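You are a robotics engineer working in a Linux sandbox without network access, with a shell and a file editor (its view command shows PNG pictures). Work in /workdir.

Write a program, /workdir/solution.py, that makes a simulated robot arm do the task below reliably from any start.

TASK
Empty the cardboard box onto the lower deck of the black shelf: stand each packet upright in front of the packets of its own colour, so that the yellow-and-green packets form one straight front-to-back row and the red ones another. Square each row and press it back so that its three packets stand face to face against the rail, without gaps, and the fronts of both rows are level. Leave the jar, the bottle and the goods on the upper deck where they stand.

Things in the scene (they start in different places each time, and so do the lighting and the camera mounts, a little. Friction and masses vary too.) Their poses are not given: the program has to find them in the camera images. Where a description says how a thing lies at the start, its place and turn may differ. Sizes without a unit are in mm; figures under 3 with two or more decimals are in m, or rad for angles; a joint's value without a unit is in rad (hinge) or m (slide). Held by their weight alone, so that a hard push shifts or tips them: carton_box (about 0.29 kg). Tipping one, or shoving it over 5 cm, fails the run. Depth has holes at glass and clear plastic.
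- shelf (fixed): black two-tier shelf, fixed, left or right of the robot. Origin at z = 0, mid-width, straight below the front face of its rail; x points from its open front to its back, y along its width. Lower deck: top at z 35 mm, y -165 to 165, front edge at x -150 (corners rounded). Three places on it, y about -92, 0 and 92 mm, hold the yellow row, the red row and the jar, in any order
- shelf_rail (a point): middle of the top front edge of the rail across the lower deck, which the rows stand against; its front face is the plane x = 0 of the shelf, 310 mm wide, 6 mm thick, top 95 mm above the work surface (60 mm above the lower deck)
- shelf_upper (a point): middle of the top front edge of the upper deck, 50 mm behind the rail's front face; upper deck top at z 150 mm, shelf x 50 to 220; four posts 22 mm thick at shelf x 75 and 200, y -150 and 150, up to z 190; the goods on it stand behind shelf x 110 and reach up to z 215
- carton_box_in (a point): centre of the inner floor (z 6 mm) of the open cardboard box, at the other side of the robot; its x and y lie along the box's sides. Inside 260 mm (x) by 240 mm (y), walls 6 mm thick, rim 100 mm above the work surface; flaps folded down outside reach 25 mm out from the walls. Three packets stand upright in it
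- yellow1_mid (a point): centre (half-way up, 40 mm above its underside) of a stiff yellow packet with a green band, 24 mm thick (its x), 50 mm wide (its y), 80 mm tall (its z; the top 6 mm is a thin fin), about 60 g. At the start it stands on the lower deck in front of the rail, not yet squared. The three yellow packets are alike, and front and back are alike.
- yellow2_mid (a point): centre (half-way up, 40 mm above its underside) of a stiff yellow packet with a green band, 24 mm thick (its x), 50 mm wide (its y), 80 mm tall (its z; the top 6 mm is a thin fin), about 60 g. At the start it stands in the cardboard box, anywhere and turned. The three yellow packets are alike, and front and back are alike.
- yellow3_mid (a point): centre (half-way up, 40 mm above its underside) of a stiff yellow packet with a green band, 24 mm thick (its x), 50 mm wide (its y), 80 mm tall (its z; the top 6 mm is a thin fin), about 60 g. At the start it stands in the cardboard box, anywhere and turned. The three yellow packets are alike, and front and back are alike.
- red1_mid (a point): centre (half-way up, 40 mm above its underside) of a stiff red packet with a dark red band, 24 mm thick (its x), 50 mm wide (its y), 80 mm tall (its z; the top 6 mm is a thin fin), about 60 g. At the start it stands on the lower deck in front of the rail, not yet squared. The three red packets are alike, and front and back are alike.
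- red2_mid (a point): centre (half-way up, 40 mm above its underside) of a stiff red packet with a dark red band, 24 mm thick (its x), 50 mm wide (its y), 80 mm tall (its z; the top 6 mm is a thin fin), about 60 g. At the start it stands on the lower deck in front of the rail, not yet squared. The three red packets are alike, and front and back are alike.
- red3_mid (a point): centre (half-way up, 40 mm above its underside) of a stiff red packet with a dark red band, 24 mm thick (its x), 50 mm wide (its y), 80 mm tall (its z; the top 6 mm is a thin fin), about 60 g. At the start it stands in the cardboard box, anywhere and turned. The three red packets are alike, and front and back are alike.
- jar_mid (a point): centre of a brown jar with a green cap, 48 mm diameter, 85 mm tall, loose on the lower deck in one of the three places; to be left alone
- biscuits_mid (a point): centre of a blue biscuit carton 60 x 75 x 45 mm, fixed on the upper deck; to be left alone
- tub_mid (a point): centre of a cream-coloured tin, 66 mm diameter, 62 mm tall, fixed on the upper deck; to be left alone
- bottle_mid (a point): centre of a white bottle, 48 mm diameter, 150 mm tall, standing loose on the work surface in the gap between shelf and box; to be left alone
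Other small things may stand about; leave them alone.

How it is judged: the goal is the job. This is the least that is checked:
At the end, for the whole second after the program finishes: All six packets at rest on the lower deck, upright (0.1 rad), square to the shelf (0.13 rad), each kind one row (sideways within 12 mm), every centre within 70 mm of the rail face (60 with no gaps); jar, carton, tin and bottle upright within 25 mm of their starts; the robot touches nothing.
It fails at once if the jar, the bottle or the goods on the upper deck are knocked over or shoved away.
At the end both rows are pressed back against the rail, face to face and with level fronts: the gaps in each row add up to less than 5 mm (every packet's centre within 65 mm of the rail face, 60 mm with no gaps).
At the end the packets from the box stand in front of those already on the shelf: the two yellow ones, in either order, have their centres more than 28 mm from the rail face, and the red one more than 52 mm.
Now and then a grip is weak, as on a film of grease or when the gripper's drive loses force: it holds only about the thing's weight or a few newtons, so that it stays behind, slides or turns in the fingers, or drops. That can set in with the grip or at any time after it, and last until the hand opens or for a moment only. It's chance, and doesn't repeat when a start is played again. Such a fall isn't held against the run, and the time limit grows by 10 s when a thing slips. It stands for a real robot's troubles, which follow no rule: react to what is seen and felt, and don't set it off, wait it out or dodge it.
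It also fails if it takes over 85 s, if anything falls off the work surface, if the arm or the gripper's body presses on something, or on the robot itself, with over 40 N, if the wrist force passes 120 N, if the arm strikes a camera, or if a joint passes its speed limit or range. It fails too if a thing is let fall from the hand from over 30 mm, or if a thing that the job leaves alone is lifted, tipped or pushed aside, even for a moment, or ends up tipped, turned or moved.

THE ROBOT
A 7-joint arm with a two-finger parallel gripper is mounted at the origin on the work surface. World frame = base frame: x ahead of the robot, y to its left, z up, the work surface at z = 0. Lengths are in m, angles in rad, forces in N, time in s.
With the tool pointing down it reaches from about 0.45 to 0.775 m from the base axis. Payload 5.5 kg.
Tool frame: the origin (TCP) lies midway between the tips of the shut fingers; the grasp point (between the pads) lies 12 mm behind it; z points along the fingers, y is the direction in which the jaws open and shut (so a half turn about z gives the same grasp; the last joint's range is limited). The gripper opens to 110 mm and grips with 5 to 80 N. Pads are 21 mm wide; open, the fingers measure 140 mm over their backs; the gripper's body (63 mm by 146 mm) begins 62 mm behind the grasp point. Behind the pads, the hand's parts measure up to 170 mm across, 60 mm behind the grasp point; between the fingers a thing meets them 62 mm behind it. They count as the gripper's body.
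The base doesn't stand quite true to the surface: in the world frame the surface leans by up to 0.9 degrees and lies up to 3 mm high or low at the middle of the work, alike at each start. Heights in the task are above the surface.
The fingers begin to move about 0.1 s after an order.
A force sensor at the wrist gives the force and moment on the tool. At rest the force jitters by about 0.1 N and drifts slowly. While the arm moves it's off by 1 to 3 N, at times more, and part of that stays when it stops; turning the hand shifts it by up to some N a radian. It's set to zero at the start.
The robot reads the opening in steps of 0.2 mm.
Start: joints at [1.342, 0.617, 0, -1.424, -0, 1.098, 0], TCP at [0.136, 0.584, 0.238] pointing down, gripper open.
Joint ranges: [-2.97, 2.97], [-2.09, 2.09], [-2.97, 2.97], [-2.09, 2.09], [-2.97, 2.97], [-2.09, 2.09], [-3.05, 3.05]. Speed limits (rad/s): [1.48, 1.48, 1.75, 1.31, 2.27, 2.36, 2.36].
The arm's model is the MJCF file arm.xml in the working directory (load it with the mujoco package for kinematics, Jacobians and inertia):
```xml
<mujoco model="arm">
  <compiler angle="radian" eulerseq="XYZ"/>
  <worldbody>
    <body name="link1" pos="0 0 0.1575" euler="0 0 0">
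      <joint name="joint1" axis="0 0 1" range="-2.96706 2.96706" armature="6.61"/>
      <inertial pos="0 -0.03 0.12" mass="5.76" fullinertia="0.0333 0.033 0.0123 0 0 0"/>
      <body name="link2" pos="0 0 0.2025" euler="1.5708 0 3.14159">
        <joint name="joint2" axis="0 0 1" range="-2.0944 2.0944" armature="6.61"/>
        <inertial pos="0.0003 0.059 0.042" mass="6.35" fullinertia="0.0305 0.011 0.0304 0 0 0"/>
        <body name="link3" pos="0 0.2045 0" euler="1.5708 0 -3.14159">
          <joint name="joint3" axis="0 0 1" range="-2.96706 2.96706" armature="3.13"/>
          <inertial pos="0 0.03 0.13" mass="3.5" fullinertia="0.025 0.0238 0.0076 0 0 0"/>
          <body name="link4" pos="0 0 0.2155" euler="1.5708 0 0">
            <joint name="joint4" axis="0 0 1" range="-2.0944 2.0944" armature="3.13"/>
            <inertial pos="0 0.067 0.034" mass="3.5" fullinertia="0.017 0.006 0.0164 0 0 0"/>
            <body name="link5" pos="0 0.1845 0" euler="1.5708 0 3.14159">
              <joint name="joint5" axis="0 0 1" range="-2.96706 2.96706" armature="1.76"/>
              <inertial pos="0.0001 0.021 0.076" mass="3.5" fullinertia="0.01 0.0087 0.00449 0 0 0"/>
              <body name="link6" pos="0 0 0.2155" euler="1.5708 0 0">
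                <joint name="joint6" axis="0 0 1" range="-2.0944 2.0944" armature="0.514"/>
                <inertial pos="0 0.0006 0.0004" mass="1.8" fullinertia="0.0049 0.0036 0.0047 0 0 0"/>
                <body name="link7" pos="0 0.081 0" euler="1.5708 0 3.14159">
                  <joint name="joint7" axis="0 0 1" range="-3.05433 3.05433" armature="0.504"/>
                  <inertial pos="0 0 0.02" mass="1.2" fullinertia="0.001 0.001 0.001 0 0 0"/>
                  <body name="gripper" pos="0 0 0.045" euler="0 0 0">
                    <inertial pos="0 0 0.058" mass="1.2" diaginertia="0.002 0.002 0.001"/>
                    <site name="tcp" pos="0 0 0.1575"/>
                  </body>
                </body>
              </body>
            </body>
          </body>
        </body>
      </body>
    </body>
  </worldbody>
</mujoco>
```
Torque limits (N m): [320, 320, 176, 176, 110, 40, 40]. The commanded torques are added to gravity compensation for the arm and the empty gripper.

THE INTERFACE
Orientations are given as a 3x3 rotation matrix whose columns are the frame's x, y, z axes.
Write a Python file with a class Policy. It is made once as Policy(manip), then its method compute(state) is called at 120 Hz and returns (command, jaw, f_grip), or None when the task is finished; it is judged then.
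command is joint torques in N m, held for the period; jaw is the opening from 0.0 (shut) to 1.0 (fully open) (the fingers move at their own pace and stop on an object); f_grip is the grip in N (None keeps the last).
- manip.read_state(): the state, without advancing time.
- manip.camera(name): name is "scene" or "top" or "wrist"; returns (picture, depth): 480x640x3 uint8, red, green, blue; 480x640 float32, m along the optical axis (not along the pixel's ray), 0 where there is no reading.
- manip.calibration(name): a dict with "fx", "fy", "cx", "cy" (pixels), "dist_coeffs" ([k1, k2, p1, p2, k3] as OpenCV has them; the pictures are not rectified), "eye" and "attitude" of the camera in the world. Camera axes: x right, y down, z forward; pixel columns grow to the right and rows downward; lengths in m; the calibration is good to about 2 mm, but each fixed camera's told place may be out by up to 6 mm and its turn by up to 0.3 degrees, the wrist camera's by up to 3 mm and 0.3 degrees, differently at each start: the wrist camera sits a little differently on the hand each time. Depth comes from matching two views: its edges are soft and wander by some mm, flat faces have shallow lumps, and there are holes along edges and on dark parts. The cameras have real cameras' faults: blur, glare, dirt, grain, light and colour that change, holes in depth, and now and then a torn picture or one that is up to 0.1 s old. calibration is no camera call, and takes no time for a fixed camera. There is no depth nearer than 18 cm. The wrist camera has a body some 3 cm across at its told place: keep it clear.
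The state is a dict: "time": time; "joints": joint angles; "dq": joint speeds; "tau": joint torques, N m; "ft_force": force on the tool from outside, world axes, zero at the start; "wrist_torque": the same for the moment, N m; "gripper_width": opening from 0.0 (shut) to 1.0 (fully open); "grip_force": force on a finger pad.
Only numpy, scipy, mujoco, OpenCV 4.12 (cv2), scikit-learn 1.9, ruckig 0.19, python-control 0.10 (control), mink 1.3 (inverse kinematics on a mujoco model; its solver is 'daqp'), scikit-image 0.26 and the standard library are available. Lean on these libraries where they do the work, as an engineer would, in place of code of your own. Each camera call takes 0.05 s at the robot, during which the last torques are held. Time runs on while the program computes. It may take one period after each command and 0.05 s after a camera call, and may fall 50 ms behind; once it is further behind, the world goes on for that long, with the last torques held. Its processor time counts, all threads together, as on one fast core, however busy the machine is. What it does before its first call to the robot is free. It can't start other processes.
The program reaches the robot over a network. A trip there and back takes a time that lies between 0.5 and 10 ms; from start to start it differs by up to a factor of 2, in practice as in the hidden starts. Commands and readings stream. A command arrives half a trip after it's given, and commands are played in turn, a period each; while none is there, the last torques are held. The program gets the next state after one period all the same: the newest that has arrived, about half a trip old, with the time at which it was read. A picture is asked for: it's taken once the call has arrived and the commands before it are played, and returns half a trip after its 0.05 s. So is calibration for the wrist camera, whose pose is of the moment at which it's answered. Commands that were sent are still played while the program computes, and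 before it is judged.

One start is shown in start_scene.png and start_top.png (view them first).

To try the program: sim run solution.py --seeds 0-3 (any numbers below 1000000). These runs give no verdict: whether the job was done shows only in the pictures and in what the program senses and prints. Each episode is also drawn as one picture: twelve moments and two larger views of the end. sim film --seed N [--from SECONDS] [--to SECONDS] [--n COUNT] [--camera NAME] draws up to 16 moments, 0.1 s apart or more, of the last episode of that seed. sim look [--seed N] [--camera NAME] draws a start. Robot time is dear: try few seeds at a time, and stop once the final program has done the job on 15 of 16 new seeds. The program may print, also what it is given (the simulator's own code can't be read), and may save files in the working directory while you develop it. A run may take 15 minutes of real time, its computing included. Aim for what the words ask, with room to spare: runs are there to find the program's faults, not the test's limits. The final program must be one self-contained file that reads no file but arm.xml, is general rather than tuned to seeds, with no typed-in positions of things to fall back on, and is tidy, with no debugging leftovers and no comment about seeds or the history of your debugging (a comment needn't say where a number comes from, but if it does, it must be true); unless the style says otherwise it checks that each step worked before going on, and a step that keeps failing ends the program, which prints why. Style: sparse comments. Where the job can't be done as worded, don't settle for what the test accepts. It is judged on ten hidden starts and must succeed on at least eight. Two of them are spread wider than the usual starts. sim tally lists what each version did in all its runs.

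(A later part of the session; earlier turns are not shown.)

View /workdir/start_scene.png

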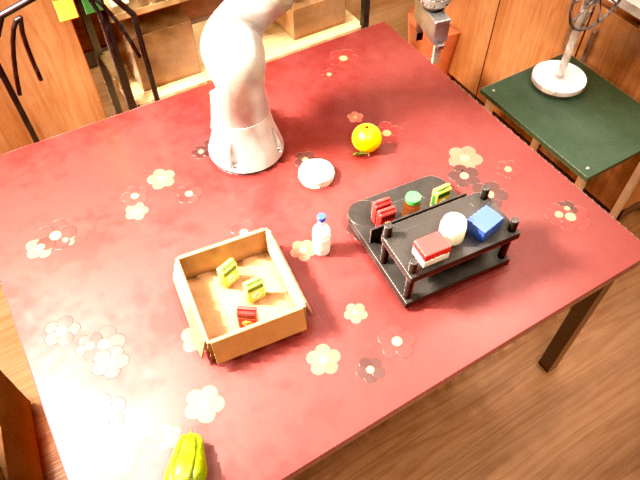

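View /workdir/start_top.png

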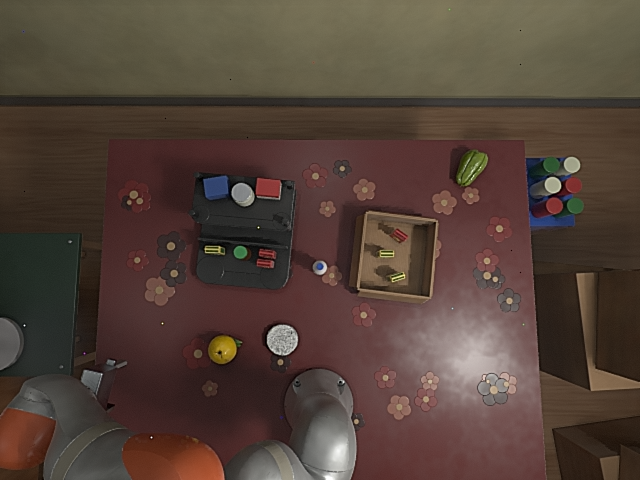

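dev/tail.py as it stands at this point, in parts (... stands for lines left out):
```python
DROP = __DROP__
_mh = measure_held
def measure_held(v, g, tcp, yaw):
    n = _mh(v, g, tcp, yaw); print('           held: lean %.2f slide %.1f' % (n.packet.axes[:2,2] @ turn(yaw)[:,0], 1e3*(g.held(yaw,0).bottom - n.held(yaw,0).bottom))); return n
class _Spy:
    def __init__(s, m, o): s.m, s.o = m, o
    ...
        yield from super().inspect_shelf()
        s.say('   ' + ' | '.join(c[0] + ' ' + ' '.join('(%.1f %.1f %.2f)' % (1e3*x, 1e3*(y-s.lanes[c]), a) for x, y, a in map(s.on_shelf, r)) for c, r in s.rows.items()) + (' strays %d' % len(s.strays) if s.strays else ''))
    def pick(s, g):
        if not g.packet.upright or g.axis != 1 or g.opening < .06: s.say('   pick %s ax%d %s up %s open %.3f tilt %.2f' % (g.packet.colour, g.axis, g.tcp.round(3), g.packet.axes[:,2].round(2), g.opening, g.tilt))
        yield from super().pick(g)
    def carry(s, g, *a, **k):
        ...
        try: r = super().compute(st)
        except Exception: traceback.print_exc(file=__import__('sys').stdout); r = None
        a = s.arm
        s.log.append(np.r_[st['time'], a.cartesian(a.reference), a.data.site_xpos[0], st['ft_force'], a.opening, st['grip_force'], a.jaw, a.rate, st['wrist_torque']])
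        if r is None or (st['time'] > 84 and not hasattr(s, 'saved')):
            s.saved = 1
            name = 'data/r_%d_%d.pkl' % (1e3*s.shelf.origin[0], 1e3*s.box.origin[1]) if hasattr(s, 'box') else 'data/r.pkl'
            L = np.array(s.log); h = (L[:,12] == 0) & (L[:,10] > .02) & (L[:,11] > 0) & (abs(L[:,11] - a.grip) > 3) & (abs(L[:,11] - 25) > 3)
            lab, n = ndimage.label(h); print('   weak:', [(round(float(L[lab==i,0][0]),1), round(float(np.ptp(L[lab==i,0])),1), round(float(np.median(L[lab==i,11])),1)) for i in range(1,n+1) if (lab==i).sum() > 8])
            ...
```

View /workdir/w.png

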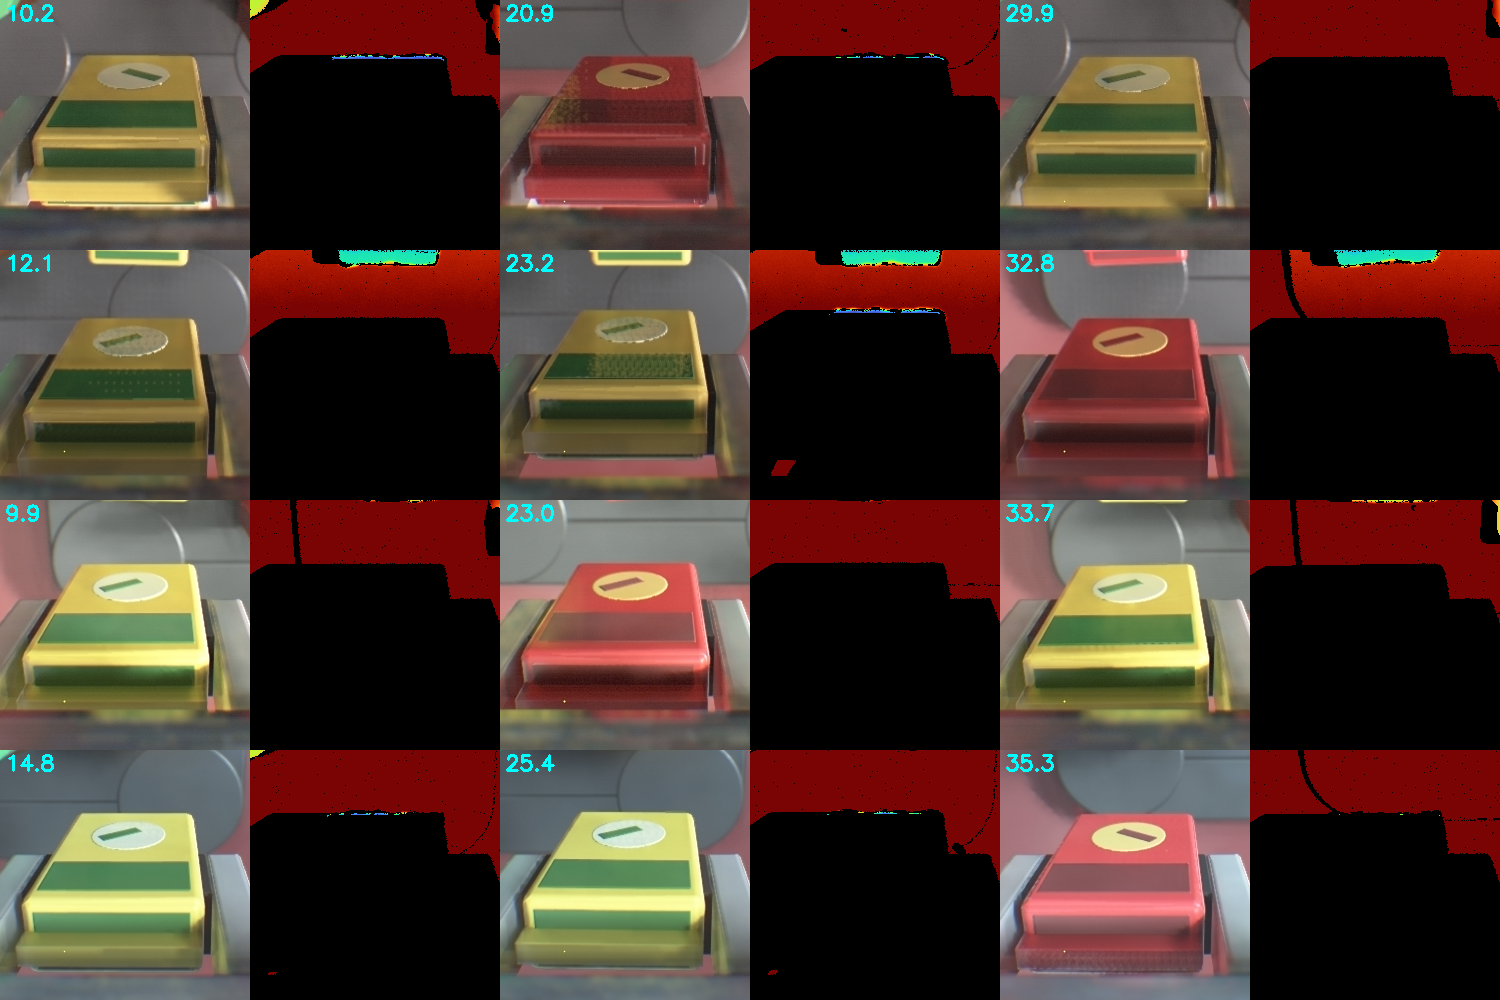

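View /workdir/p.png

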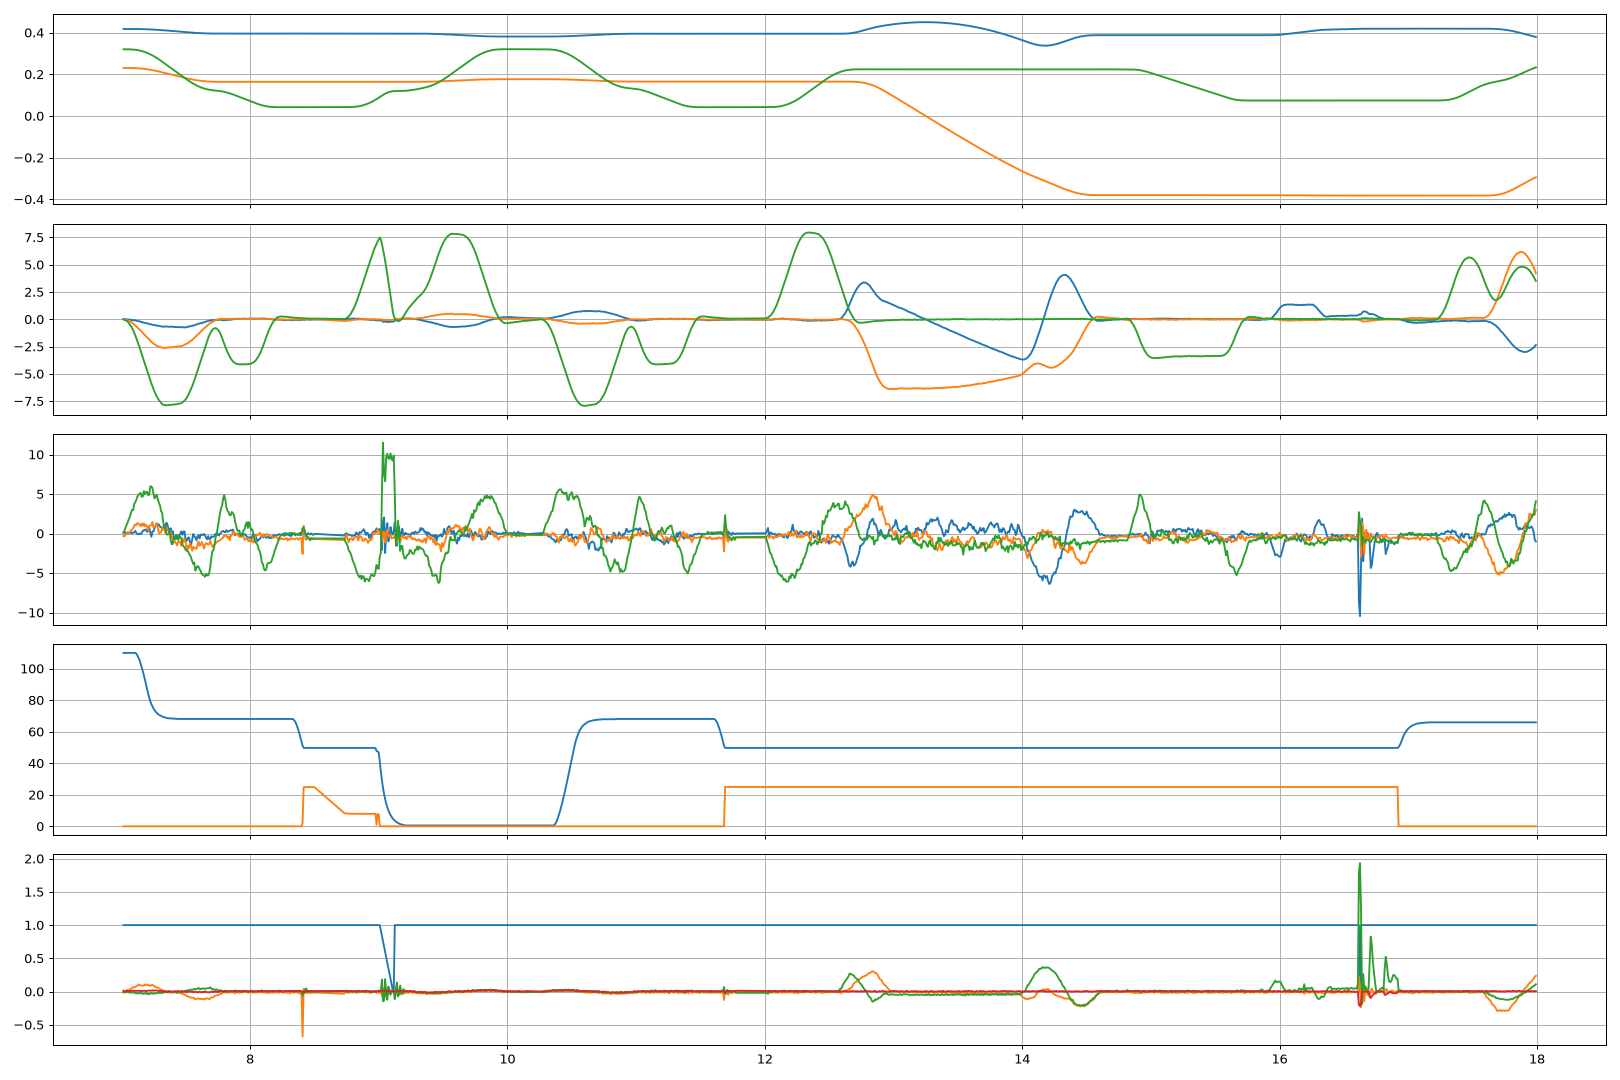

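```bash
cd /workdir; python - <<'EOF'
s=open('solution.py').read()
def rep(a,b):
    global s
    assert s.count(a)==1,a
    s=s.replace(a,b)
def span(a,b,new):
    global s
    i=s.index(a); j=s.index(b,i) if b else len(s)
    s=s[:i]+new+s[j:]
rep("REACH = (0.42, 0.785)\n","SHOULDER_Z, WRIST_BACK = 0.36, 0.2835\nWRIST_REACH = (0.424, 0.785)\n")
s=s.replace("SHOULDER_Z","ARM_PIVOT_Z")
rep("from dataclasses import dataclass\n","from dataclasses import dataclass\nfrom itertools import product\n")
span("def tool_attitude","def box_distance",'''def heading(yaw):
    return np.array([np.cos(yaw), np.sin(yaw), 0.0])


def tool_attitude(yaw, tilt=0.0):
    """Tool down with the camera towards `yaw`; a positive tilt leans the hand that way."""
    c, s = np.cos(tilt), np.sin(tilt)
    forward = heading(yaw)
    return np.array([s * UP - c * forward, heading(yaw + np.pi / 2), -c * UP - s * forward]).T


def in_reach(tcp, yaw, tilt):
    wrist = tcp[:2] + WRIST_BACK * np.sin(tilt) * heading(yaw)[:2]
    return (WRIST_REACH[0] < np.hypot(*wrist) < WRIST_REACH[1] - 0.1 * abs(tilt)
            and abs(wrap(yaw - azimuth(tcp))) < 2.9 - abs(tilt))


''')
rep('''    def distance(self, points):
''','''    @property
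    def top(self):
        return 2 * self.centre[2] - self.bottom

    def distance(self, points):
''')
rep('''    opening: float

''','''    opening: float
    suits_shelf: bool = False

    def standing_tilt(self):
        """The tool's tilt at which the held packet is upright."""
        fin = self.packet.axes[:, 2]
        return self.tilt - np.arctan2(fin @ heading(self.yaw), fin[2])

''')
span("def measure_held","# ------------------------------------------------------------------ motion",'''def measure_held(view, grasp, tcp, yaw):
    """The grasp as it is now, from the lower edge of the held packet's outline.

    The packet is mostly too near for depth. It is taken to turn about the pads, and to have slid
    only if it reaches far enough to give a reading.
    """
    below_fingers = np.s_[:300, 250:330]
    depth = view.depth[below_fingers]
    background = (depth > 0.235) | (view.xyz[below_fingers][..., 2] < tcp[2] - 0.08)
    background = ndimage.binary_opening(background.mean(axis=1) > 0.25, np.ones(4))
    row = np.flatnonzero(background).max(initial=0) + 1
    forward, plane = heading(yaw), np.array([heading(yaw), UP])
    pivot = -PAD_BACK * tool_attitude(yaw, grasp.tilt)[:, 2]
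    nominal = grasp.held(yaw, grasp.tilt)
    half = THICK / 2 - 0.002  # the edge is rounded
    ahead, drop = (nominal.centre - pivot) @ forward + half, pivot[2] - nominal.bottom
    eye, ray = plane @ (view.eye - tcp - pivot), plane @ view.attitude @ view.rays[row, 290]
    readings = depth[row + 1:row + 4]
    readings = readings[(readings > 0) & (readings < 0.235)]
    if readings.size > 120:
        edge = eye + ray * np.median(readings)
        drop = np.sqrt(max(edge @ edge - ahead ** 2, 0))
    else:
        ray /= np.linalg.norm(ray)
        closest = eye - (eye @ ray) * ray
        edge = closest + ray * np.sqrt(max(ahead ** 2 + drop ** 2 - closest @ closest, 0))
    swing = azimuth(edge) - azimuth([ahead, -drop])
    change = Rotation.from_rotvec(swing * np.cross(forward, UP)).as_matrix()
    centre = tcp + pivot + change @ (forward * (ahead - half) + UP * (TALL / 2 - drop))
    packet = Packet(nominal.colour, centre, change @ nominal.axes)
    return Grasp(packet, grasp.axis, tcp, yaw, grasp.tilt, grasp.opening)


# ---------------------------------------------------------------- planning

def hand_parts(opening):
    """Fingers, body, camera, flange and wrist as boxes (centre, half size) in the tool frame."""
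    side = (opening + FINGER) / 2
    return np.array([[(0, side, -0.036), (PAD_HALF, FINGER / 2, 0.036)],
                     [(0, -side, -0.036), (PAD_HALF, FINGER / 2, 0.036)],
                     [(0, 0, -0.112), (0.032, max(0.073, opening / 2 + 0.03), 0.04)],
                     [(-0.075, -0.016, -0.138), (0.02, 0.02, 0.02)],
                     [(0, 0, -0.18), (0.055, 0.055, 0.03)],
                     [(0, 0, -0.28), (0.08, 0.09, 0.07)]])


def clearance(obstacles, grasp, needed):
    """Least room around the hand as it comes straight down; gives up once below `needed`."""
    attitude = tool_attitude(grasp.yaw, grasp.tilt)
    room = 1.0
    for rise in (0.0, 0.04, 0.08) if grasp.tilt else (0.0,):
        local = (obstacles - grasp.tcp - rise * UP) @ attitude
        for centre, half in hand_parts(grasp.opening):
            room = min(room, box_distance(local - centre, half).min(initial=1.0))
            if room < needed:
                return room
    return room


def pad_offset(tilt):
    """How far the TCP stays short of a packet's centre, to keep the pads off the packet behind it."""
    return 0.0025 + 2 * PAD_BACK * max(np.sin(tilt), 0)


def grasp_options(packet, shelf_tilts, shelf_yaw):
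    """Yield (cost, grasp); grasps that leave fewer steps to do are cheaper."""
    tilts = {0.0, *shelf_tilts[:3], 0.3, -0.3, 0.55, -0.55, 0.78, -0.78}
    for axis, side, tilt in product(range(3), (-1, 1), tilts):
        jaw = packet.axes[:, axis]
        yaw = azimuth(jaw) + side * np.pi / 2
        if abs(jaw[2]) > 0.45 or not in_reach(packet.centre, yaw, tilt):
            continue
        forward = heading(yaw)
        direct = packet.upright and axis == 1 and tilt in shelf_tilts
        standing_tilt = Grasp(packet, axis, packet.centre, yaw, tilt, 0).standing_tilt()
        steps = 0 if direct else 3 if axis == 2 else 1 if abs(standing_tilt) < MAX_TILT else 2
        cost = 0.015 * steps + 0.008 * abs(tilt) + 0.001 * abs(wrap(yaw - shelf_yaw))
        spare = 0 if packet.upright else max(np.abs(forward @ packet.axes) @ SIZE / 2 - 0.018, 0)
        offset = pad_offset(tilt) if direct else PAD_BACK * np.sin(tilt)
        lowest = max(packet.bottom + 0.007 + PAD_HALF * abs(np.sin(tilt)) / 2,
                     packet.top - TALL + GRIP_HEIGHT + 0.03 * min(abs(tilt), 0.3))
        rises = np.clip([0, 0.007, 0.018], 0, max(packet.top - 0.011 - lowest, 0))
        width = SIZE[axis] + abs(jaw[2]) * (packet.top - packet.bottom) / 2
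        for shift, rise, play in product({0, -spare, spare}, set(rises), (0.018, 0.008)):
            tcp = np.r_[(packet.centre + (shift - offset) * forward)[:2], lowest + rise]
            yield (cost + 0.1 * abs(shift) + 0.15 * rise + 0.001 * (play < 0.01),
                   Grasp(packet, axis, tcp, yaw, tilt, width + play, direct))


def plan_grasp(packet, obstacles, shelf_tilts, shelf_yaw):
    """The best grasp with room around it, or None."""
    ample, least = 0.008, 0.002
    offset = obstacles - packet.centre
    near = obstacles[np.linalg.norm(offset[:, :2], axis=1) < np.minimum(0.1 + 2 * offset[:, 2].clip(0), 0.32)]
    near = near[packet.distance(near) > 0.006]
    near = near[np.unique(np.round(near / 0.004), axis=0, return_index=True)[1]]
    best, best_score = None, -np.inf
    for cost, grasp in sorted(grasp_options(packet, shelf_tilts, shelf_yaw), key=lambda option: option[0]):
        needed = max(least, best_score + cost)
        if needed >= ample:
            break
        room = clearance(near, grasp, needed)
        if room > needed:
            best, best_score = grasp, min(room, ample) - cost
    return best


class Scenery:
    """What stood on the table at the start, as the top camera saw it."""

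    CELL, CORNER, SHAPE = 0.01, np.array([-0.5, -1.1]), (220, 170)

    def __init__(self, view, hand):
        raised = view.between(0.02, 0.26) & (np.hypot(view.xyz[..., 0], view.xyz[..., 1]) > 0.2)
        raised &= np.linalg.norm(view.xyz[..., :2] - hand[:2], axis=-1) > 0.15
        self.points, self.heights = view.xyz[raised], view.height[raised]
        self.tree = cKDTree(self.points[:, :2])
        self.table = cKDTree(view.xyz[view.between(-0.012, 0.012)][::3, :2])
        grid = height_map(self.points, self.points[:, 2], self.CORNER, self.CELL, self.SHAPE)
        self.roof = cv2.dilate(grid, cv2.getStructuringElement(cv2.MORPH_ELLIPSE, (7, 7))).clip(0)
        corners = np.array(list(product((-1, 0, 1), (-1, -0.5, 0, 0.5, 1), (-1, 1))))
        self.hand = np.vstack([centre + half * corners for centre, half in hand_parts(0.08)])
        self.load = 0.025 * corners * [1, 1, 0]

    def was_empty(self, spot):
        return len(self.tree.query_ball_point(spot[:2], 0.012)) < 20

    def safe_heights(self, poses, hang):
        """TCP heights at which the hand, with a load `hang` m below it, is clear along a route."""
        heights = []
        for pose in (p for leg in zip(poses, poses[1:]) for p in np.linspace(*leg, 12)):
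            points = np.vstack([self.hand @ tool_attitude(pose[1] + pose[3], pose[4]).T, self.load - hang * UP])
            col, row = np.round((points[:, :2] + cartesian(pose)[:2] - self.CORNER) / self.CELL).astype(int).T
            heights.append(max(np.max(self.roof[row, col] - points[:, 2]) + 0.035, 0.11 + hang))
        return np.array(heights)

    def route(self, start, end, hang):
        """Poses for a carry: swing across at the radius that passes over the lowest things."""
        routes = [(np.inf, [start, end])]
        for radius in np.arange(0.45, 0.7, 0.03):
            poses = [start, np.r_[radius, start[1:]], np.r_[radius, end[1:]], end]
            if all(in_reach(cartesian(p), p[1] + p[3], p[4]) for p in np.linspace(*poses[1:3], 6)):
                heights = self.safe_heights(poses, hang)
                detour = abs(radius - start[0]) + abs(radius - end[0])
                routes.append((heights.max() + heights[12:24].mean() + 0.05 * detour, poses))
        return min(routes, key=lambda route: route[0])[1]

    def clearing(self, near):
        """A spot of open table where the hand has room to tilt either way."""
        things = [(self.points[self.heights > low], np.array(half)) for low, half in
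                  ((0.02, (0.11, 0.12)), (0.05, (0.11, 0.2)), (0.11, (0.12, 0.3)))]
        ring = 0.1 * np.array([heading(a)[:2] for a in np.arange(8) * np.pi / 4])
        spots = [Frame(r * heading(a)[:2], a) for a in np.arange(-1.7, 1.7, 0.08) for r in (0.48, 0.54, 0.6)]
        for spot in sorted(spots, key=lambda s: np.linalg.norm(s.origin - near[:2])):
            if self.table.query(spot.origin + ring)[0].max() < 0.015 and all(
                    np.count_nonzero(box_distance(spot.local(p), half) < 0) < 3 for p, half in things):
                return spot.origin
        raise Failure("there is no clear spot on the table to set a packet upright")


''')
span("    @staticmethod\n    def polar","    @property\n    def tcp",'')
rep("class Arm:\n",'''def polar(tcp, yaw, tilt):
    return np.array([np.hypot(*tcp[:2]), azimuth(tcp), tcp[2], wrap(yaw - azimuth(tcp)), tilt])


def cartesian(pose):
    return pose[0] * heading(pose[1]) + pose[2] * UP


class Arm:
''')
s=s.replace("self.polar(","polar(").replace("self.cartesian(","cartesian(")
rep("cost=3e-3 * np.eye(7)[2])","cost=3e-3 * np.array([0, 0, 1, 0, 1, 0, 0]))")
s=s.replace("elbow_task","posture_task").replace("(0.76 - share)","(0.72 - share)")
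rep("""        yield from self.wait(0.08)
        yield from self.move(self.data.site_xpos[0].copy())
""","""        yield from self.wait(0.08)
        self.integral[:] = 0
        yield from self.move(self.tcp + self.lag)
""")
rep("""    def sense(self""","""    @property
    def lag(self):
        \"\"\"Where the TCP is, relative to where the joints are told to put it.\"\"\"
        return self.data.site_xpos[0] - self.ik.data.site_xpos[0]

    @property
    def grip_is_weak(self):
        return self.state["grip_force"] < 0.75 * GRIP

    def sense(self""")
rep("self.jaw, self.grip = 1.0, GRIP","self.jaw = 1.0")
rep("""    def shut(self, grip=GRIP):
        self.jaw, self.grip = 0.0, grip
""","""    def shut(self):
        self.jaw = 0.0
""")
span("class Policy:",None,'''class Policy:
    def __init__(self, manip):
        self.manip = manip
        self.arm = Arm()
        self.rays = {}
        self.camera_shift = np.zeros(2)
        self.overview = self.scenery = self.shelf = self.box = None
        self.shelf_view = None  # None while the shelf may have changed since it was last seen
        self.deck_z = None
        self.lanes, self.rows, self.strays = {}, {}, []
        self.leads = []  # spots on the table where a packet may be
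        self.steps = None

    def compute(self, state):
        if self.steps is None:
            self.arm.start(state)
            self.steps = self.job()
        self.arm.sense(state)
        try:
            next(self.steps)
        except StopIteration:
            return None
        except Failure as failure:
            self.say(f"stopped: {failure}")
            return None
        return self.arm.torque(), self.arm.jaw, GRIP

    def say(self, text):
        print(f"{self.arm.state['time']:5.1f} s  {text}")

    def retry(self, step, tries=3):
        for _ in range(tries):
            try:
                return (yield from step())
            except Setback as setback:
                reason = str(setback)
                self.say(reason)
        raise Failure(f"after {tries} tries, {reason}")

    def job(self):
        yield from self.retry(self.survey)
        yield from self.retry(self.calibrate_wrist)
        for _ in range(16):
            if (yield from self.retry(self.advance, tries=5)):
                self.say("done: both rows are straight and pressed against the rail")
                return
        raise Failure("the rows are still not right after repeated corrections")

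    def advance(self):
        """Do the next thing that the shelf needs. True when it needs nothing."""
        if self.shelf_view is None:
            yield from self.inspect_shelf()
        if self.strays or any(len(row) < 3 for row in self.rows.values()):
            grasp = yield from self.find_packet()
            yield from self.pick(grasp)
            yield from (self.shelve if grasp.suits_shelf else self.put_in_clearing)(grasp)
            return False
        for colour in COLOURS:
            if self.count_seated(colour) < 3:
                yield from self.square_row(colour)
                return False
        return True

    # Looking

    def picture(self, name):
        yield from self.arm.wait(0.14)
        self.arm.coasting = True
        yield
        self.arm.coasting = False
        rgb, depth = self.manip.camera(name)
        cal = dict(self.manip.calibration(name))
        if name not in self.rays:
            self.rays[name] = pixel_rays(cal)
        if name == "wrist":
            cal["eye"] = cal["eye"] + np.r_[turn(self.arm.yaw) @ self.camera_shift, 0]
        return View(rgb, depth, cal, self.rays[name], self.overview.surface if self.overview else None)

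    def ground(self, points):
        on_deck = shelf_heights(self.shelf.local(points)) > 0
        in_box = box_distance(self.box.local(points), BOX_HALF) < 0
        return DECK * on_deck + BOX_FLOOR * in_box

    def look_at(self, spot, yaw, height):
        """Wrist picture of `spot`, centred in the part of the image that the fingers leave free."""
        tcp = spot - turn(yaw) @ [0.069 - 0.11 * height, -0.016]
        nearest = np.sqrt(WRIST_REACH[0] ** 2 - (height + WRIST_BACK - ARM_PIVOT_Z) ** 2) + 0.01
        tcp *= np.clip(np.hypot(*tcp), nearest, 0.73) / np.hypot(*tcp)
        self.arm.open_to(max(self.arm.opening, WIDE))
        yield from self.travel(np.r_[tcp, height], yaw)
        view = yield from self.picture("wrist")
        view.level(self.ground)
        return view

    def survey(self):
        self.overview = None
        self.overview = yield from self.picture("top")
        self.shelf, self.box = find_furniture(self.overview)
        self.scenery = Scenery(self.overview, self.arm.tcp)

    def calibrate_wrist(self):
        """See the shelved packets with the hand turned two ways, which shows the camera's offset."""
        yaws = self.shelf.yaw + np.pi / 2, self.shelf.yaw
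        view = yield from self.look_at(self.shelf.world([-0.035, 0]), yaws[0], 0.28)
        first = find_standing(view, DECK)
        self.lanes = {}
        yield from self.inspect_shelf()
        second = sum(self.rows.values(), [])
        moved = [(a.centre - b.centre)[:2] for a in first for b in second
                 if np.linalg.norm(a.centre - b.centre) < 0.012]
        if not moved or len(second) < 3:
            raise Setback("the packets on the shelf are not all found")
        self.camera_shift = np.linalg.solve(turn(yaws[1]) - turn(yaws[0]), np.mean(moved, axis=0))
        shift = turn(yaws[1]) @ self.camera_shift
        self.shelf.origin = self.shelf.origin + shift
        for packet in second:
            packet.centre[:2] += shift

    def inspect_shelf(self):
        """Sort what is on the lower deck into rows, back to front, and strays."""
        view = yield from self.look_at(self.shelf.world([-0.055, 0]), self.shelf.yaw, 0.25)
        self.shelf = refine_shelf(view, self.shelf)
        self.deck_z = view.floor(self.shelf.world([-0.04, 0])) + DECK
        standing = [p for p in find_standing(view, DECK) if self.ground(p.centre) == DECK]
        standing.sort(key=lambda p: -self.on_shelf(p)[0])
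        self.rows = {colour: [] for colour in COLOURS}
        self.strays = [p for p in find_fallen(view, self.ground, standing) if self.ground(p.centre) == DECK]
        for colour in COLOURS:
            own = [p for p in standing if p.colour == colour]
            if colour not in self.lanes:
                if not own:
                    raise Setback(f"no {colour} packet is found on the shelf")
                self.lanes[colour] = np.mean([self.on_shelf(p)[1] for p in own])
            for packet in own:
                x, y, skew = self.on_shelf(packet)
                in_row = x < 0 and abs(y - self.lanes[colour]) < 0.014 and abs(skew) < 0.6
                (self.rows[colour] if in_row else self.strays).append(packet)
        self.shelf_view = view

    def on_shelf(self, packet):
        return (*self.shelf.local(packet.centre), wrap(packet.yaw - self.shelf.yaw, np.pi))

    def count_seated(self, colour):
        """How many packets of a row, from the back, stand square, in line and without gaps."""
        poses = [self.on_shelf(p) for p in self.rows[colour]]
        if np.ptp([y for _, y, _ in poses]) > 0.004:
            return 0
        seated = [x > -THICK * (i + 0.5) - 0.002 and abs(skew) < 0.07 for i, (x, _, skew) in enumerate(poses)]
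        return (seated + [False]).index(False)

    def obstacles(self, view, packet):
        xyz = view.xyz[::3, ::3]
        points = xyz[view.height[::3, ::3] - self.ground(xyz) > 0.012]
        # Lone points are smeared depth edges.
        points = points[cKDTree(points).query(points, k=[5])[0][:, 0] < 0.005]
        outline = [p for s in (-1, 1) for u in np.linspace(-1, 1, 60) for p in ((s, u), (u, s))]
        walls = self.box.world(BOX_HALF * outline)
        rim = np.c_[walls, view.floor(walls) + BOX_RIM]
        old = self.scenery.points
        old = old[(old[:, 2] > 0.135) | (np.linalg.norm(old[:, :2] - packet.centre[:2], axis=1) > 0.12)]
        return np.vstack([points, rim, old])

    def loose_packets(self, view):
        """Packets in view that are in the box or have come to be on the table."""
        standing = find_standing(view, BOX_FLOOR / 2)
        for packet in standing:
            packet.centre[2] += self.ground(packet.centre) - BOX_FLOOR / 2
        packets = standing + find_fallen(view, self.ground, standing + sum(self.rows.values(), []))
        return [p for p in packets if self.ground(p.centre) == BOX_FLOOR
                or (self.ground(p.centre) == 0 and self.scenery.was_empty(p.centre))]

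    def choose(self, packets, view):
        """A grasp on one of the packets, for preference one that can go straight to the shelf."""
        best = None
        for packet in sorted(packets, key=lambda p: (not p.upright, np.hypot(*self.shelf.local(p.centre)))):
            tilts = self.shelf_tilts(self.row_front(packet.colour) - THICK, self.lanes[packet.colour])
            grasp = plan_grasp(packet, self.obstacles(view, packet), tilts, self.shelf.yaw)
            if grasp and grasp.suits_shelf:
                return grasp
            best = best or grasp
        return best

    def find_packet(self):
        """A grasp on a packet that is out of place: on the deck, on the table or in the box."""
        if self.strays:
            grasp, self.shelf_view = self.choose(self.strays, self.shelf_view), None
            if not grasp:
                raise Setback("a packet is astray on the shelf where it cannot be gripped")
            return grasp
        packets = []
        while self.leads:
            spot = self.leads.pop()
            view = yield from self.look_at(spot, azimuth(spot), 0.32)
            packets += (seen := [p for p in self.loose_packets(view) if self.ground(p.centre) == 0])
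            if grasp := self.choose(seen, view):
                return grasp
        yaw = self.shelf.yaw + wrap(self.box.yaw - self.shelf.yaw, np.pi / 2)
        view = yield from self.look_at(self.box.origin, yaw, 0.32)
        self.box = refine_box(view, self.box)
        packets += (seen := self.loose_packets(view))
        if grasp := self.choose(seen, view):
            return grasp
        self.leads = yield from self.search_table()
        if not self.leads:
            self.shelf_view = None
        raise Setback("no remaining packet can be gripped" if packets else "a packet is missing")

    def search_table(self):
        """Spots where the top camera now sees something that was not there at the start."""
        aside = np.copysign(1.3, self.box.origin[1])
        yield from self.travel(0.55 * heading(aside) + 0.3 * UP, aside)
        view = yield from self.picture("top")
        new = view.between(0.012, 0.1) & (np.abs(self.overview.height) < 0.008)
        labels, count = ndimage.label(ndimage.binary_opening(new, iterations=2))
        spots = [view.xyz[labels == i + 1].mean(axis=0)[:2].astype(float) for i in range(count)]
        return [s for s in spots if 0.22 < np.hypot(*s) < 0.9 and abs(azimuth(s)) < 1.8 and self.ground(s) == 0]

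    # Moving and handling

    def cross(self, poses, height, until=None, blend=0.0):
        for pose in poses[1:]:
            if (yield from self.arm.move(np.r_[cartesian(pose)[:2], height], pose[1] + pose[3], pose[4],
                                         until=until, blend=blend if pose is poses[-1] else 0.35)):
                return

    def travel(self, tcp, yaw, tilt=0.0, blend=0.0):
        """Rise and cross to `tcp`, or to a safe height above it, with an empty hand."""
        poses = [self.arm.goal, polar(tcp, yaw, tilt)]
        height = self.scenery.safe_heights(poses, 0.0).max()
        if self.arm.tcp[2] < height - 0.005:
            yield from self.arm.move_z(height, blend=0.18)
        yield from self.cross(poses, max(height, tcp[2]), blend=blend)

    def reach_down(self, tcp, yaw, tilt, opening):
        arm = self.arm
        arm.open_to(opening)
        yield from self.travel(tcp, yaw, tilt, blend=0.1)
        if (yield from arm.move_z(tcp[2], speed=0.2, until=arm.feels(-UP, 14))):
            yield from arm.move_z(arm.tcp[2] + 0.05)
            raise Setback("the fingers met something on the way down")

    def pick(self, grasp):
        arm = self.arm
        self.follow_up(grasp.packet.centre)
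        yield from self.reach_down(grasp.tcp, grasp.yaw, grasp.tilt, grasp.opening)
        yield from arm.shut()
        if abs(arm.opening - SIZE[grasp.axis]) > 0.007:
            yield from arm.release(grasp.opening)
            raise Setback("the grip missed the packet")

    def follow_up(self, spot):
        """Note where to look for the packet in hand should it get away."""
        self.leads = [s for s in self.leads if np.linalg.norm(s - spot[:2]) > 0.1]
        if self.ground(spot) != BOX_FLOOR:
            self.leads.append(spot[:2])

    def is_empty(self, grasp):
        return self.arm.opening < SIZE[grasp.axis] - 0.009

    def check_grip(self, grasp):
        if self.is_empty(grasp):
            if np.linalg.norm(self.arm.tcp[:2] - grasp.tcp[:2]) > 0.02 or self.ground(grasp.tcp) == DECK:
                self.shelf_view = None
            self.follow_up(self.arm.tcp)
            raise Setback("the packet slipped out of the fingers")

    def carry(self, grasp, tcp, yaw, tilt):
        """Lift the packet and bring it above `tcp`; put it back if the grip gives on the way up."""
        arm = self.arm
        hang = max(grasp.tcp[2] - grasp.packet.bottom, -grasp.held(yaw, tilt).bottom)
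        start, end = arm.goal, polar(tcp, yaw, tilt)
        poses = self.scenery.route(start, end, hang) if abs(end[1] - start[1]) > 0.15 else [start, end]
        height = max(self.scenery.safe_heights(poses, hang).max(), start[2])
        if start[2] > height - 0.03:
            yield from arm.move_z(height, blend=0.15)
        elif (yield from arm.move_z(height, blend=0.15, until=lambda: arm.grip_is_weak)):
            yield from self.set_down(grasp, start[2], min(start[2] + 0.012, arm.tcp[2]))
            yield from arm.release(grasp.opening)
            raise Setback("the grip gave way, so the packet was put back")
        self.leads = [s for s in self.leads if np.linalg.norm(s - grasp.tcp[:2]) > 0.1]
        yield from self.cross(poses, height, until=lambda: self.is_empty(grasp))
        self.check_grip(grasp)

    def set_down(self, grasp, lowest, careful):
        """Lower the packet to its support, slowly from the height `careful`. True if that was felt."""
        arm = self.arm
        for z, speed, force in ((careful, 0.2, 10), (lowest, 0.04, 3.5)):
            touches = arm.feels(-UP, force)
            felt = yield from arm.move_z(z, speed=speed, until=lambda: touches() or self.is_empty(grasp))
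            self.check_grip(grasp)
            if felt:
                yield from arm.relax()
                return True
            yield from arm.wait(0.04)
        return False

    def row_front(self, colour):
        poses = [self.on_shelf(p) for p in self.rows[colour]]
        return min((x - (THICK * np.cos(a) + WIDE * abs(np.sin(a))) / 2 for x, _, a in poses), default=0.0)

    def shelf_tilts(self, x, lane):
        """Tilts, smallest first, with which the hand reaches a packet at that place on the shelf."""
        tilts = [tilt for tilt in (0.0, 0.08, 0.16, 0.24, 0.3, 0.36)
                 if in_reach(self.shelf.world([x - pad_offset(tilt), lane]), self.shelf.yaw, tilt)]
        if not tilts:
            raise Failure("the row is out of the arm's reach")
        return tilts

    def shelve(self, grasp):
        """Stand the held packet in front of its row and press the row back with it."""
        arm, colour = self.arm, grasp.packet.colour
        lane, yaw = self.lanes[colour], self.shelf.yaw
        held = grasp.held(yaw, grasp.tilt)
        offset = held.centre @ heading(yaw)
        above = self.shelf.world([self.row_front(colour) - THICK - offset, lane])
        z = self.deck_z - held.bottom + 0.001
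        yield from self.carry(grasp, np.r_[above, z], yaw, grasp.tilt)
        for _ in range(2):
            view = yield from self.picture("wrist")
            self.check_grip(grasp)
            now = measure_held(view, grasp, arm.tcp, yaw)
            if now.packet.upright:
                break
        else:
            self.say("the packet has turned in the fingers")
            return (yield from self.put_in_clearing(now))
        self.shelf_view = None
        slide = max(held.bottom - now.held(yaw, grasp.tilt).bottom, 0)
        if (yield from self.set_down(grasp, z, z + slide + 0.005)):
            if arm.tcp[2] > z + 0.05:
                self.say("something is in the way of the packet")
                yield from arm.move_z(now.tcp[2])
                return (yield from self.put_in_clearing(now))
            yield from arm.move_z(arm.tcp[2] + 0.001)
        if arm.tcp[2] < z + 0.02:
            yield from self.press(-THICK * (len(self.rows[colour]) + 0.5) - offset, lane)
        yield from arm.release(WIDE + 0.016)
        self.say(f"released a {colour} packet in its row")

    def press(self, x, lane):
        """Push along the lane until the row bears on the rail, which is expected with the TCP at x."""
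        arm = self.arm
        z, resists = arm.tcp[2], arm.feels(heading(self.shelf.yaw), 6)
        for end, speed, blend in ((x - 0.004, 0.06, 0.08), (x + 0.0025, 0.015, 0.0)):
            if (yield from arm.move(np.r_[self.shelf.world([end, lane]), z], speed=speed, until=resists,
                                    blend=blend)):
                break
        yield from arm.relax()

    def square_row(self, colour):
        """Grip each unseated packet in turn, which lines it up, and press it back."""
        arm, first = self.arm, self.count_seated(colour)
        x, y, _ = np.array([self.on_shelf(p) for p in self.rows[colour]]).T
        lane = np.median(y)
        opening = min(WIDE + 2 * np.abs(y - lane).max() + 0.016, 0.09)
        self.shelf_view = None
        for i in range(first, len(x)):
            tilt = self.shelf_tilts(x[i], lane)[0]
            tcp = np.r_[self.shelf.world([x[i] - pad_offset(tilt), lane]), self.deck_z + GRIP_HEIGHT + 0.03 * tilt]
            if i == first:
                yield from self.reach_down(tcp, self.shelf.yaw, tilt, opening)
            else:
                yield from arm.move(tcp, tilt=tilt)
            yield from arm.shut()
            yield from self.press(-THICK * (i + 0.5) - pad_offset(tilt), lane)
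            yield from arm.release(opening)
        self.say(f"squared the {colour} row")

    def put_in_clearing(self, grasp):
        """Set the held packet on open table: upright if the hand can tilt that far, else ready for that."""
        spot = self.scenery.clearing(grasp.packet.centre)
        yaw, tilt = azimuth(spot), 0.0
        if grasp.axis != 2:
            yaw += np.copysign(np.pi / 2, wrap(grasp.yaw - azimuth(grasp.tcp)))
            tilt = grasp.standing_tilt()
            while abs(tilt) > MAX_TILT:
                tilt -= np.copysign(np.pi / 2, tilt)
        held, floor = grasp.held(yaw, tilt), self.overview.floor(spot)
        tcp = np.r_[spot - held.centre[:2], floor - held.bottom]
        yield from self.carry(grasp, tcp, yaw, tilt)
        yield from self.set_down(grasp, max(tcp[2] - 0.01, floor), tcp[2] + 0.012)
        yield from self.arm.release(SIZE[grasp.axis] + 0.025)
        self.follow_up(spot)
        self.say(f"set a {grasp.packet.colour} packet on the table to grip it anew")
''')
rep("PAD_OFFSET = 0.0025  # keeps the pads off the packet behind the held one\n","")
open('solution.py','w').write(s)
t=open('dev/tail.py').read()
t=t.replace("a.cartesian(","cartesian(").replace("a.grip)","25)").replace("g.held(yaw,0)","g.held(yaw,g.tilt)").replace("n.held(yaw,0)","n.held(yaw,g.tilt)").replace("g.opening < .06","g.opening < .06 or g.tilt")
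t=t.replace("if hasattr(s, 'box')","if s.box").replace("st['wrist_torque']])","st['wrist_torque'], st['joints']])")
open('dev/tail.py','w').write(t)
EOF
python -m pyflakes solution.py 2>&1 | head
cat > dev/kin.py <<'EOF'
# kinematic check of the motion core at tilted poses, against the arm model alone
import sys; sys.path.insert(0,'.')
from solution import *
import time
np.set_printoptions(precision=2,suppress=True,linewidth=160)
a=Arm();m=a.model;d=mujoco.MjData(m);d.qpos[:]=[1.342,.617,0,-1.424,0,1.098,0];m.opt.timestep=DT/4
st=lambda:dict(joints=d.qpos.copy(),dq=d.qvel.copy(),ft_force=np.zeros(3),time=d.time)
a.start(st())
def go(p,yaw,tilt):
    e=0;v=0;t0=d.time;er=0
    for _ in a.move(np.array(p),yaw,tilt):
        a.sense(st());d.qfrc_applied[:]=a.torque()
        for k in range(4):mujoco.mj_step(m,d)
        e=max(e,np.linalg.norm(a.ik.data.site_xpos[0]-cartesian(a.reference)));v=max(v,np.max(abs(d.qvel)/a.JOINT_SPEED))
    print(p,round(yaw,2),tilt,in_reach(np.array(p),yaw,tilt),'t %.2f err %.1f v %.2f'%(d.time-t0,e*1e3,v),d.qpos)
for p,y,t in [((.39,.05,.22),0,.16),((.39,.05,.07),0,.16),((.33,.15,.22),-.1,.36),((.33,.15,.07),-.1,.36),((.33,.15,.22),-.1,.36),
 ((.28,.05,.2),.6,.78),((.28,.05,.015),.6,.78),((.28,.05,.2),.6,.78),((.3,-.4,.18),.64,-.78),((.3,-.4,.04),.64,-.78),((.3,-.4,.18),.64,-.78),((.3,-.4,.18),.64,.78),((.3,-.4,.015),.64,.78),((.3,-.4,.18),-2.5,.78),((.3,-.4,.18),-2.5,-.78),((.3,-.4,.03),-2.5,-.78),((.35,-.3,.32),-.7,0),((.75,-.2,.14),1.2,0),((.75,-.2,.04),1.2,0),((.75,-.2,.24),1.2,0),((.5,.2,.24),0,0),((.65,0,.2),0.2,-.78),((.65,0,.02),.2,-.78),((.45,0,.2),0.8,.78),((.45,0,.02),.8,.78),((.45,0,.2),0.8,.78),((.3,-.4,.18),.64,-.78)]: go(p,y,t)
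EOF
python dev/kin.py
```

```text
(0.39, 0.05, 0.22) 0 0.16 True t 1.84 err 0.0 v 0.58 [ 0.11  0.32  0.01 -1.95  0.02  1.03  0.1 ]
(0.39, 0.05, 0.07) 0 0.16 True t 0.67 err 0.0 v 0.62 [ 0.1   0.63  0.01 -2.02  0.02  0.66  0.1 ]
(0.33, 0.15, 0.22) -0.1 0.36 True t 0.76 err 0.0 v 0.59 [ 0.28  0.37  0.05 -1.93  0.14  1.18  0.35]
(0.33, 0.15, 0.07) -0.1 0.36 True t 0.67 err 0.0 v 0.63 [ 0.24  0.68  0.1  -1.97  0.12  0.83  0.33]
(0.33, 0.15, 0.22) -0.1 0.36 True t 0.67 err 0.0 v 0.63 [ 0.28  0.37  0.05 -1.93  0.14  1.18  0.35]
(0.28, 0.05, 0.2) 0.6 0.78 True t 0.90 err 0.0 v 0.48 [ 0.4   0.57 -0.06 -1.91 -0.16  1.43 -0.18]
(0.28, 0.05, 0.015) 0.6 0.78 True t 0.75 err 0.0 v 0.70 [ 0.43  0.98 -0.1  -1.85 -0.11  1.08 -0.17]
(0.28, 0.05, 0.2) 0.6 0.78 True t 0.75 err 0.0 v 0.69 [ 0.4   0.56 -0.06 -1.91 -0.16  1.43 -0.18]
(0.3, -0.4, 0.18) 0.64 -0.78 True t 2.36 err 8.5 v 0.76 [-1.58  0.74  0.38 -1.71  0.55  1.09 -2.25]
(0.3, -0.4, 0.04) 0.64 -0.78 True t 0.66 err 0.0 v 0.66 [-1.65  1.05  0.48 -1.67  0.4   0.85 -2.29]
(0.3, -0.4, 0.18) 0.64 -0.78 True t 0.66 err 0.0 v 0.66 [-1.58  0.74  0.38 -1.71  0.55  1.08 -2.25]
(0.3, -0.4, 0.18) 0.64 0.78 True t 1.77 err 0.0 v 0.74 [-0.28  0.74 -0.37 -1.71 -0.55  1.09 -0.89]
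(0.3, -0.4, 0.015) 0.64 0.78 True t 0.71 err 0.0 v 0.70 [-0.2   1.11 -0.48 -1.65 -0.37  0.83 -0.84]
(0.3, -0.4, 0.18) -2.5 0.78 True t 2.12 err 0.0 v 0.74 [-1.58  0.74  0.38 -1.71  0.55  1.09  0.89]
(0.3, -0.4, 0.18) -2.5 -0.78 True t 1.78 err 0.0 v 0.74 [-0.28  0.74 -0.38 -1.71 -0.55  1.09  2.25]
(0.3, -0.4, 0.03) -2.5 -0.78 True t 0.68 err 0.0 v 0.69 [-0.2   1.08 -0.48 -1.66 -0.39  0.85  2.3 ]
(0.35, -0.3, 0.32) -0.7 0 True t 1.77 err 0.0 v 0.80 [-0.71  0.23  0.   -1.76  0.    1.15 -0.01]
(0.75, -0.2, 0.14) 1.2 0 True t 1.50 err 0.0 v 0.75 [-0.26  1.18  0.   -0.64  0.    1.33 -1.46]
(0.75, -0.2, 0.04) 1.2 0 True t 0.58 err 0.0 v 0.29 [-0.26  1.3   0.   -0.65  0.    1.19 -1.46]
(0.75, -0.2, 0.24) 1.2 0 True t 0.78 err 0.0 v 0.40 [-0.26  1.11  0.   -0.51  0.    1.52 -1.46]
(0.5, 0.2, 0.24) 0 0 True t 1.56 err 0.0 v 0.81 [ 0.38  0.49 -0.   -1.63 -0.    1.02  0.38]
(0.65, 0, 0.2) 0.2 -0.78 True t 1.32 err 0.0 v 0.85 [-0.45  0.58  0.45 -1.96 -0.09 -0.1  -0.26]
(0.65, 0, 0.02) 0.2 -0.78 True t 0.74 err 0.0 v 0.67 [-0.27  0.97  0.23 -1.9  -0.23 -0.45 -0.17]
(0.45, 0, 0.2) 0.8 0.78 True t 1.76 err 0.0 v 0.76 [ 0.34  0.79 -0.16 -1.47 -0.3   1.55 -0.5 ]
(0.45, 0, 0.02) 0.8 0.78 True t 0.74 err 0.0 v 0.56 [ 0.37  1.12 -0.2  -1.42 -0.23  1.29 -0.44]
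(0.45, 0, 0.2) 0.8 0.78 True t 0.74 err 0.0 v 0.56 [ 0.34  0.79 -0.16 -1.47 -0.3   1.55 -0.5 ]
(0.3, -0.4, 0.18) 0.64 -0.78 True t 2.24 err 0.0 v 0.76 [-1.58  0.74  0.38 -1.71  0.55  1.08 -2.25]
```

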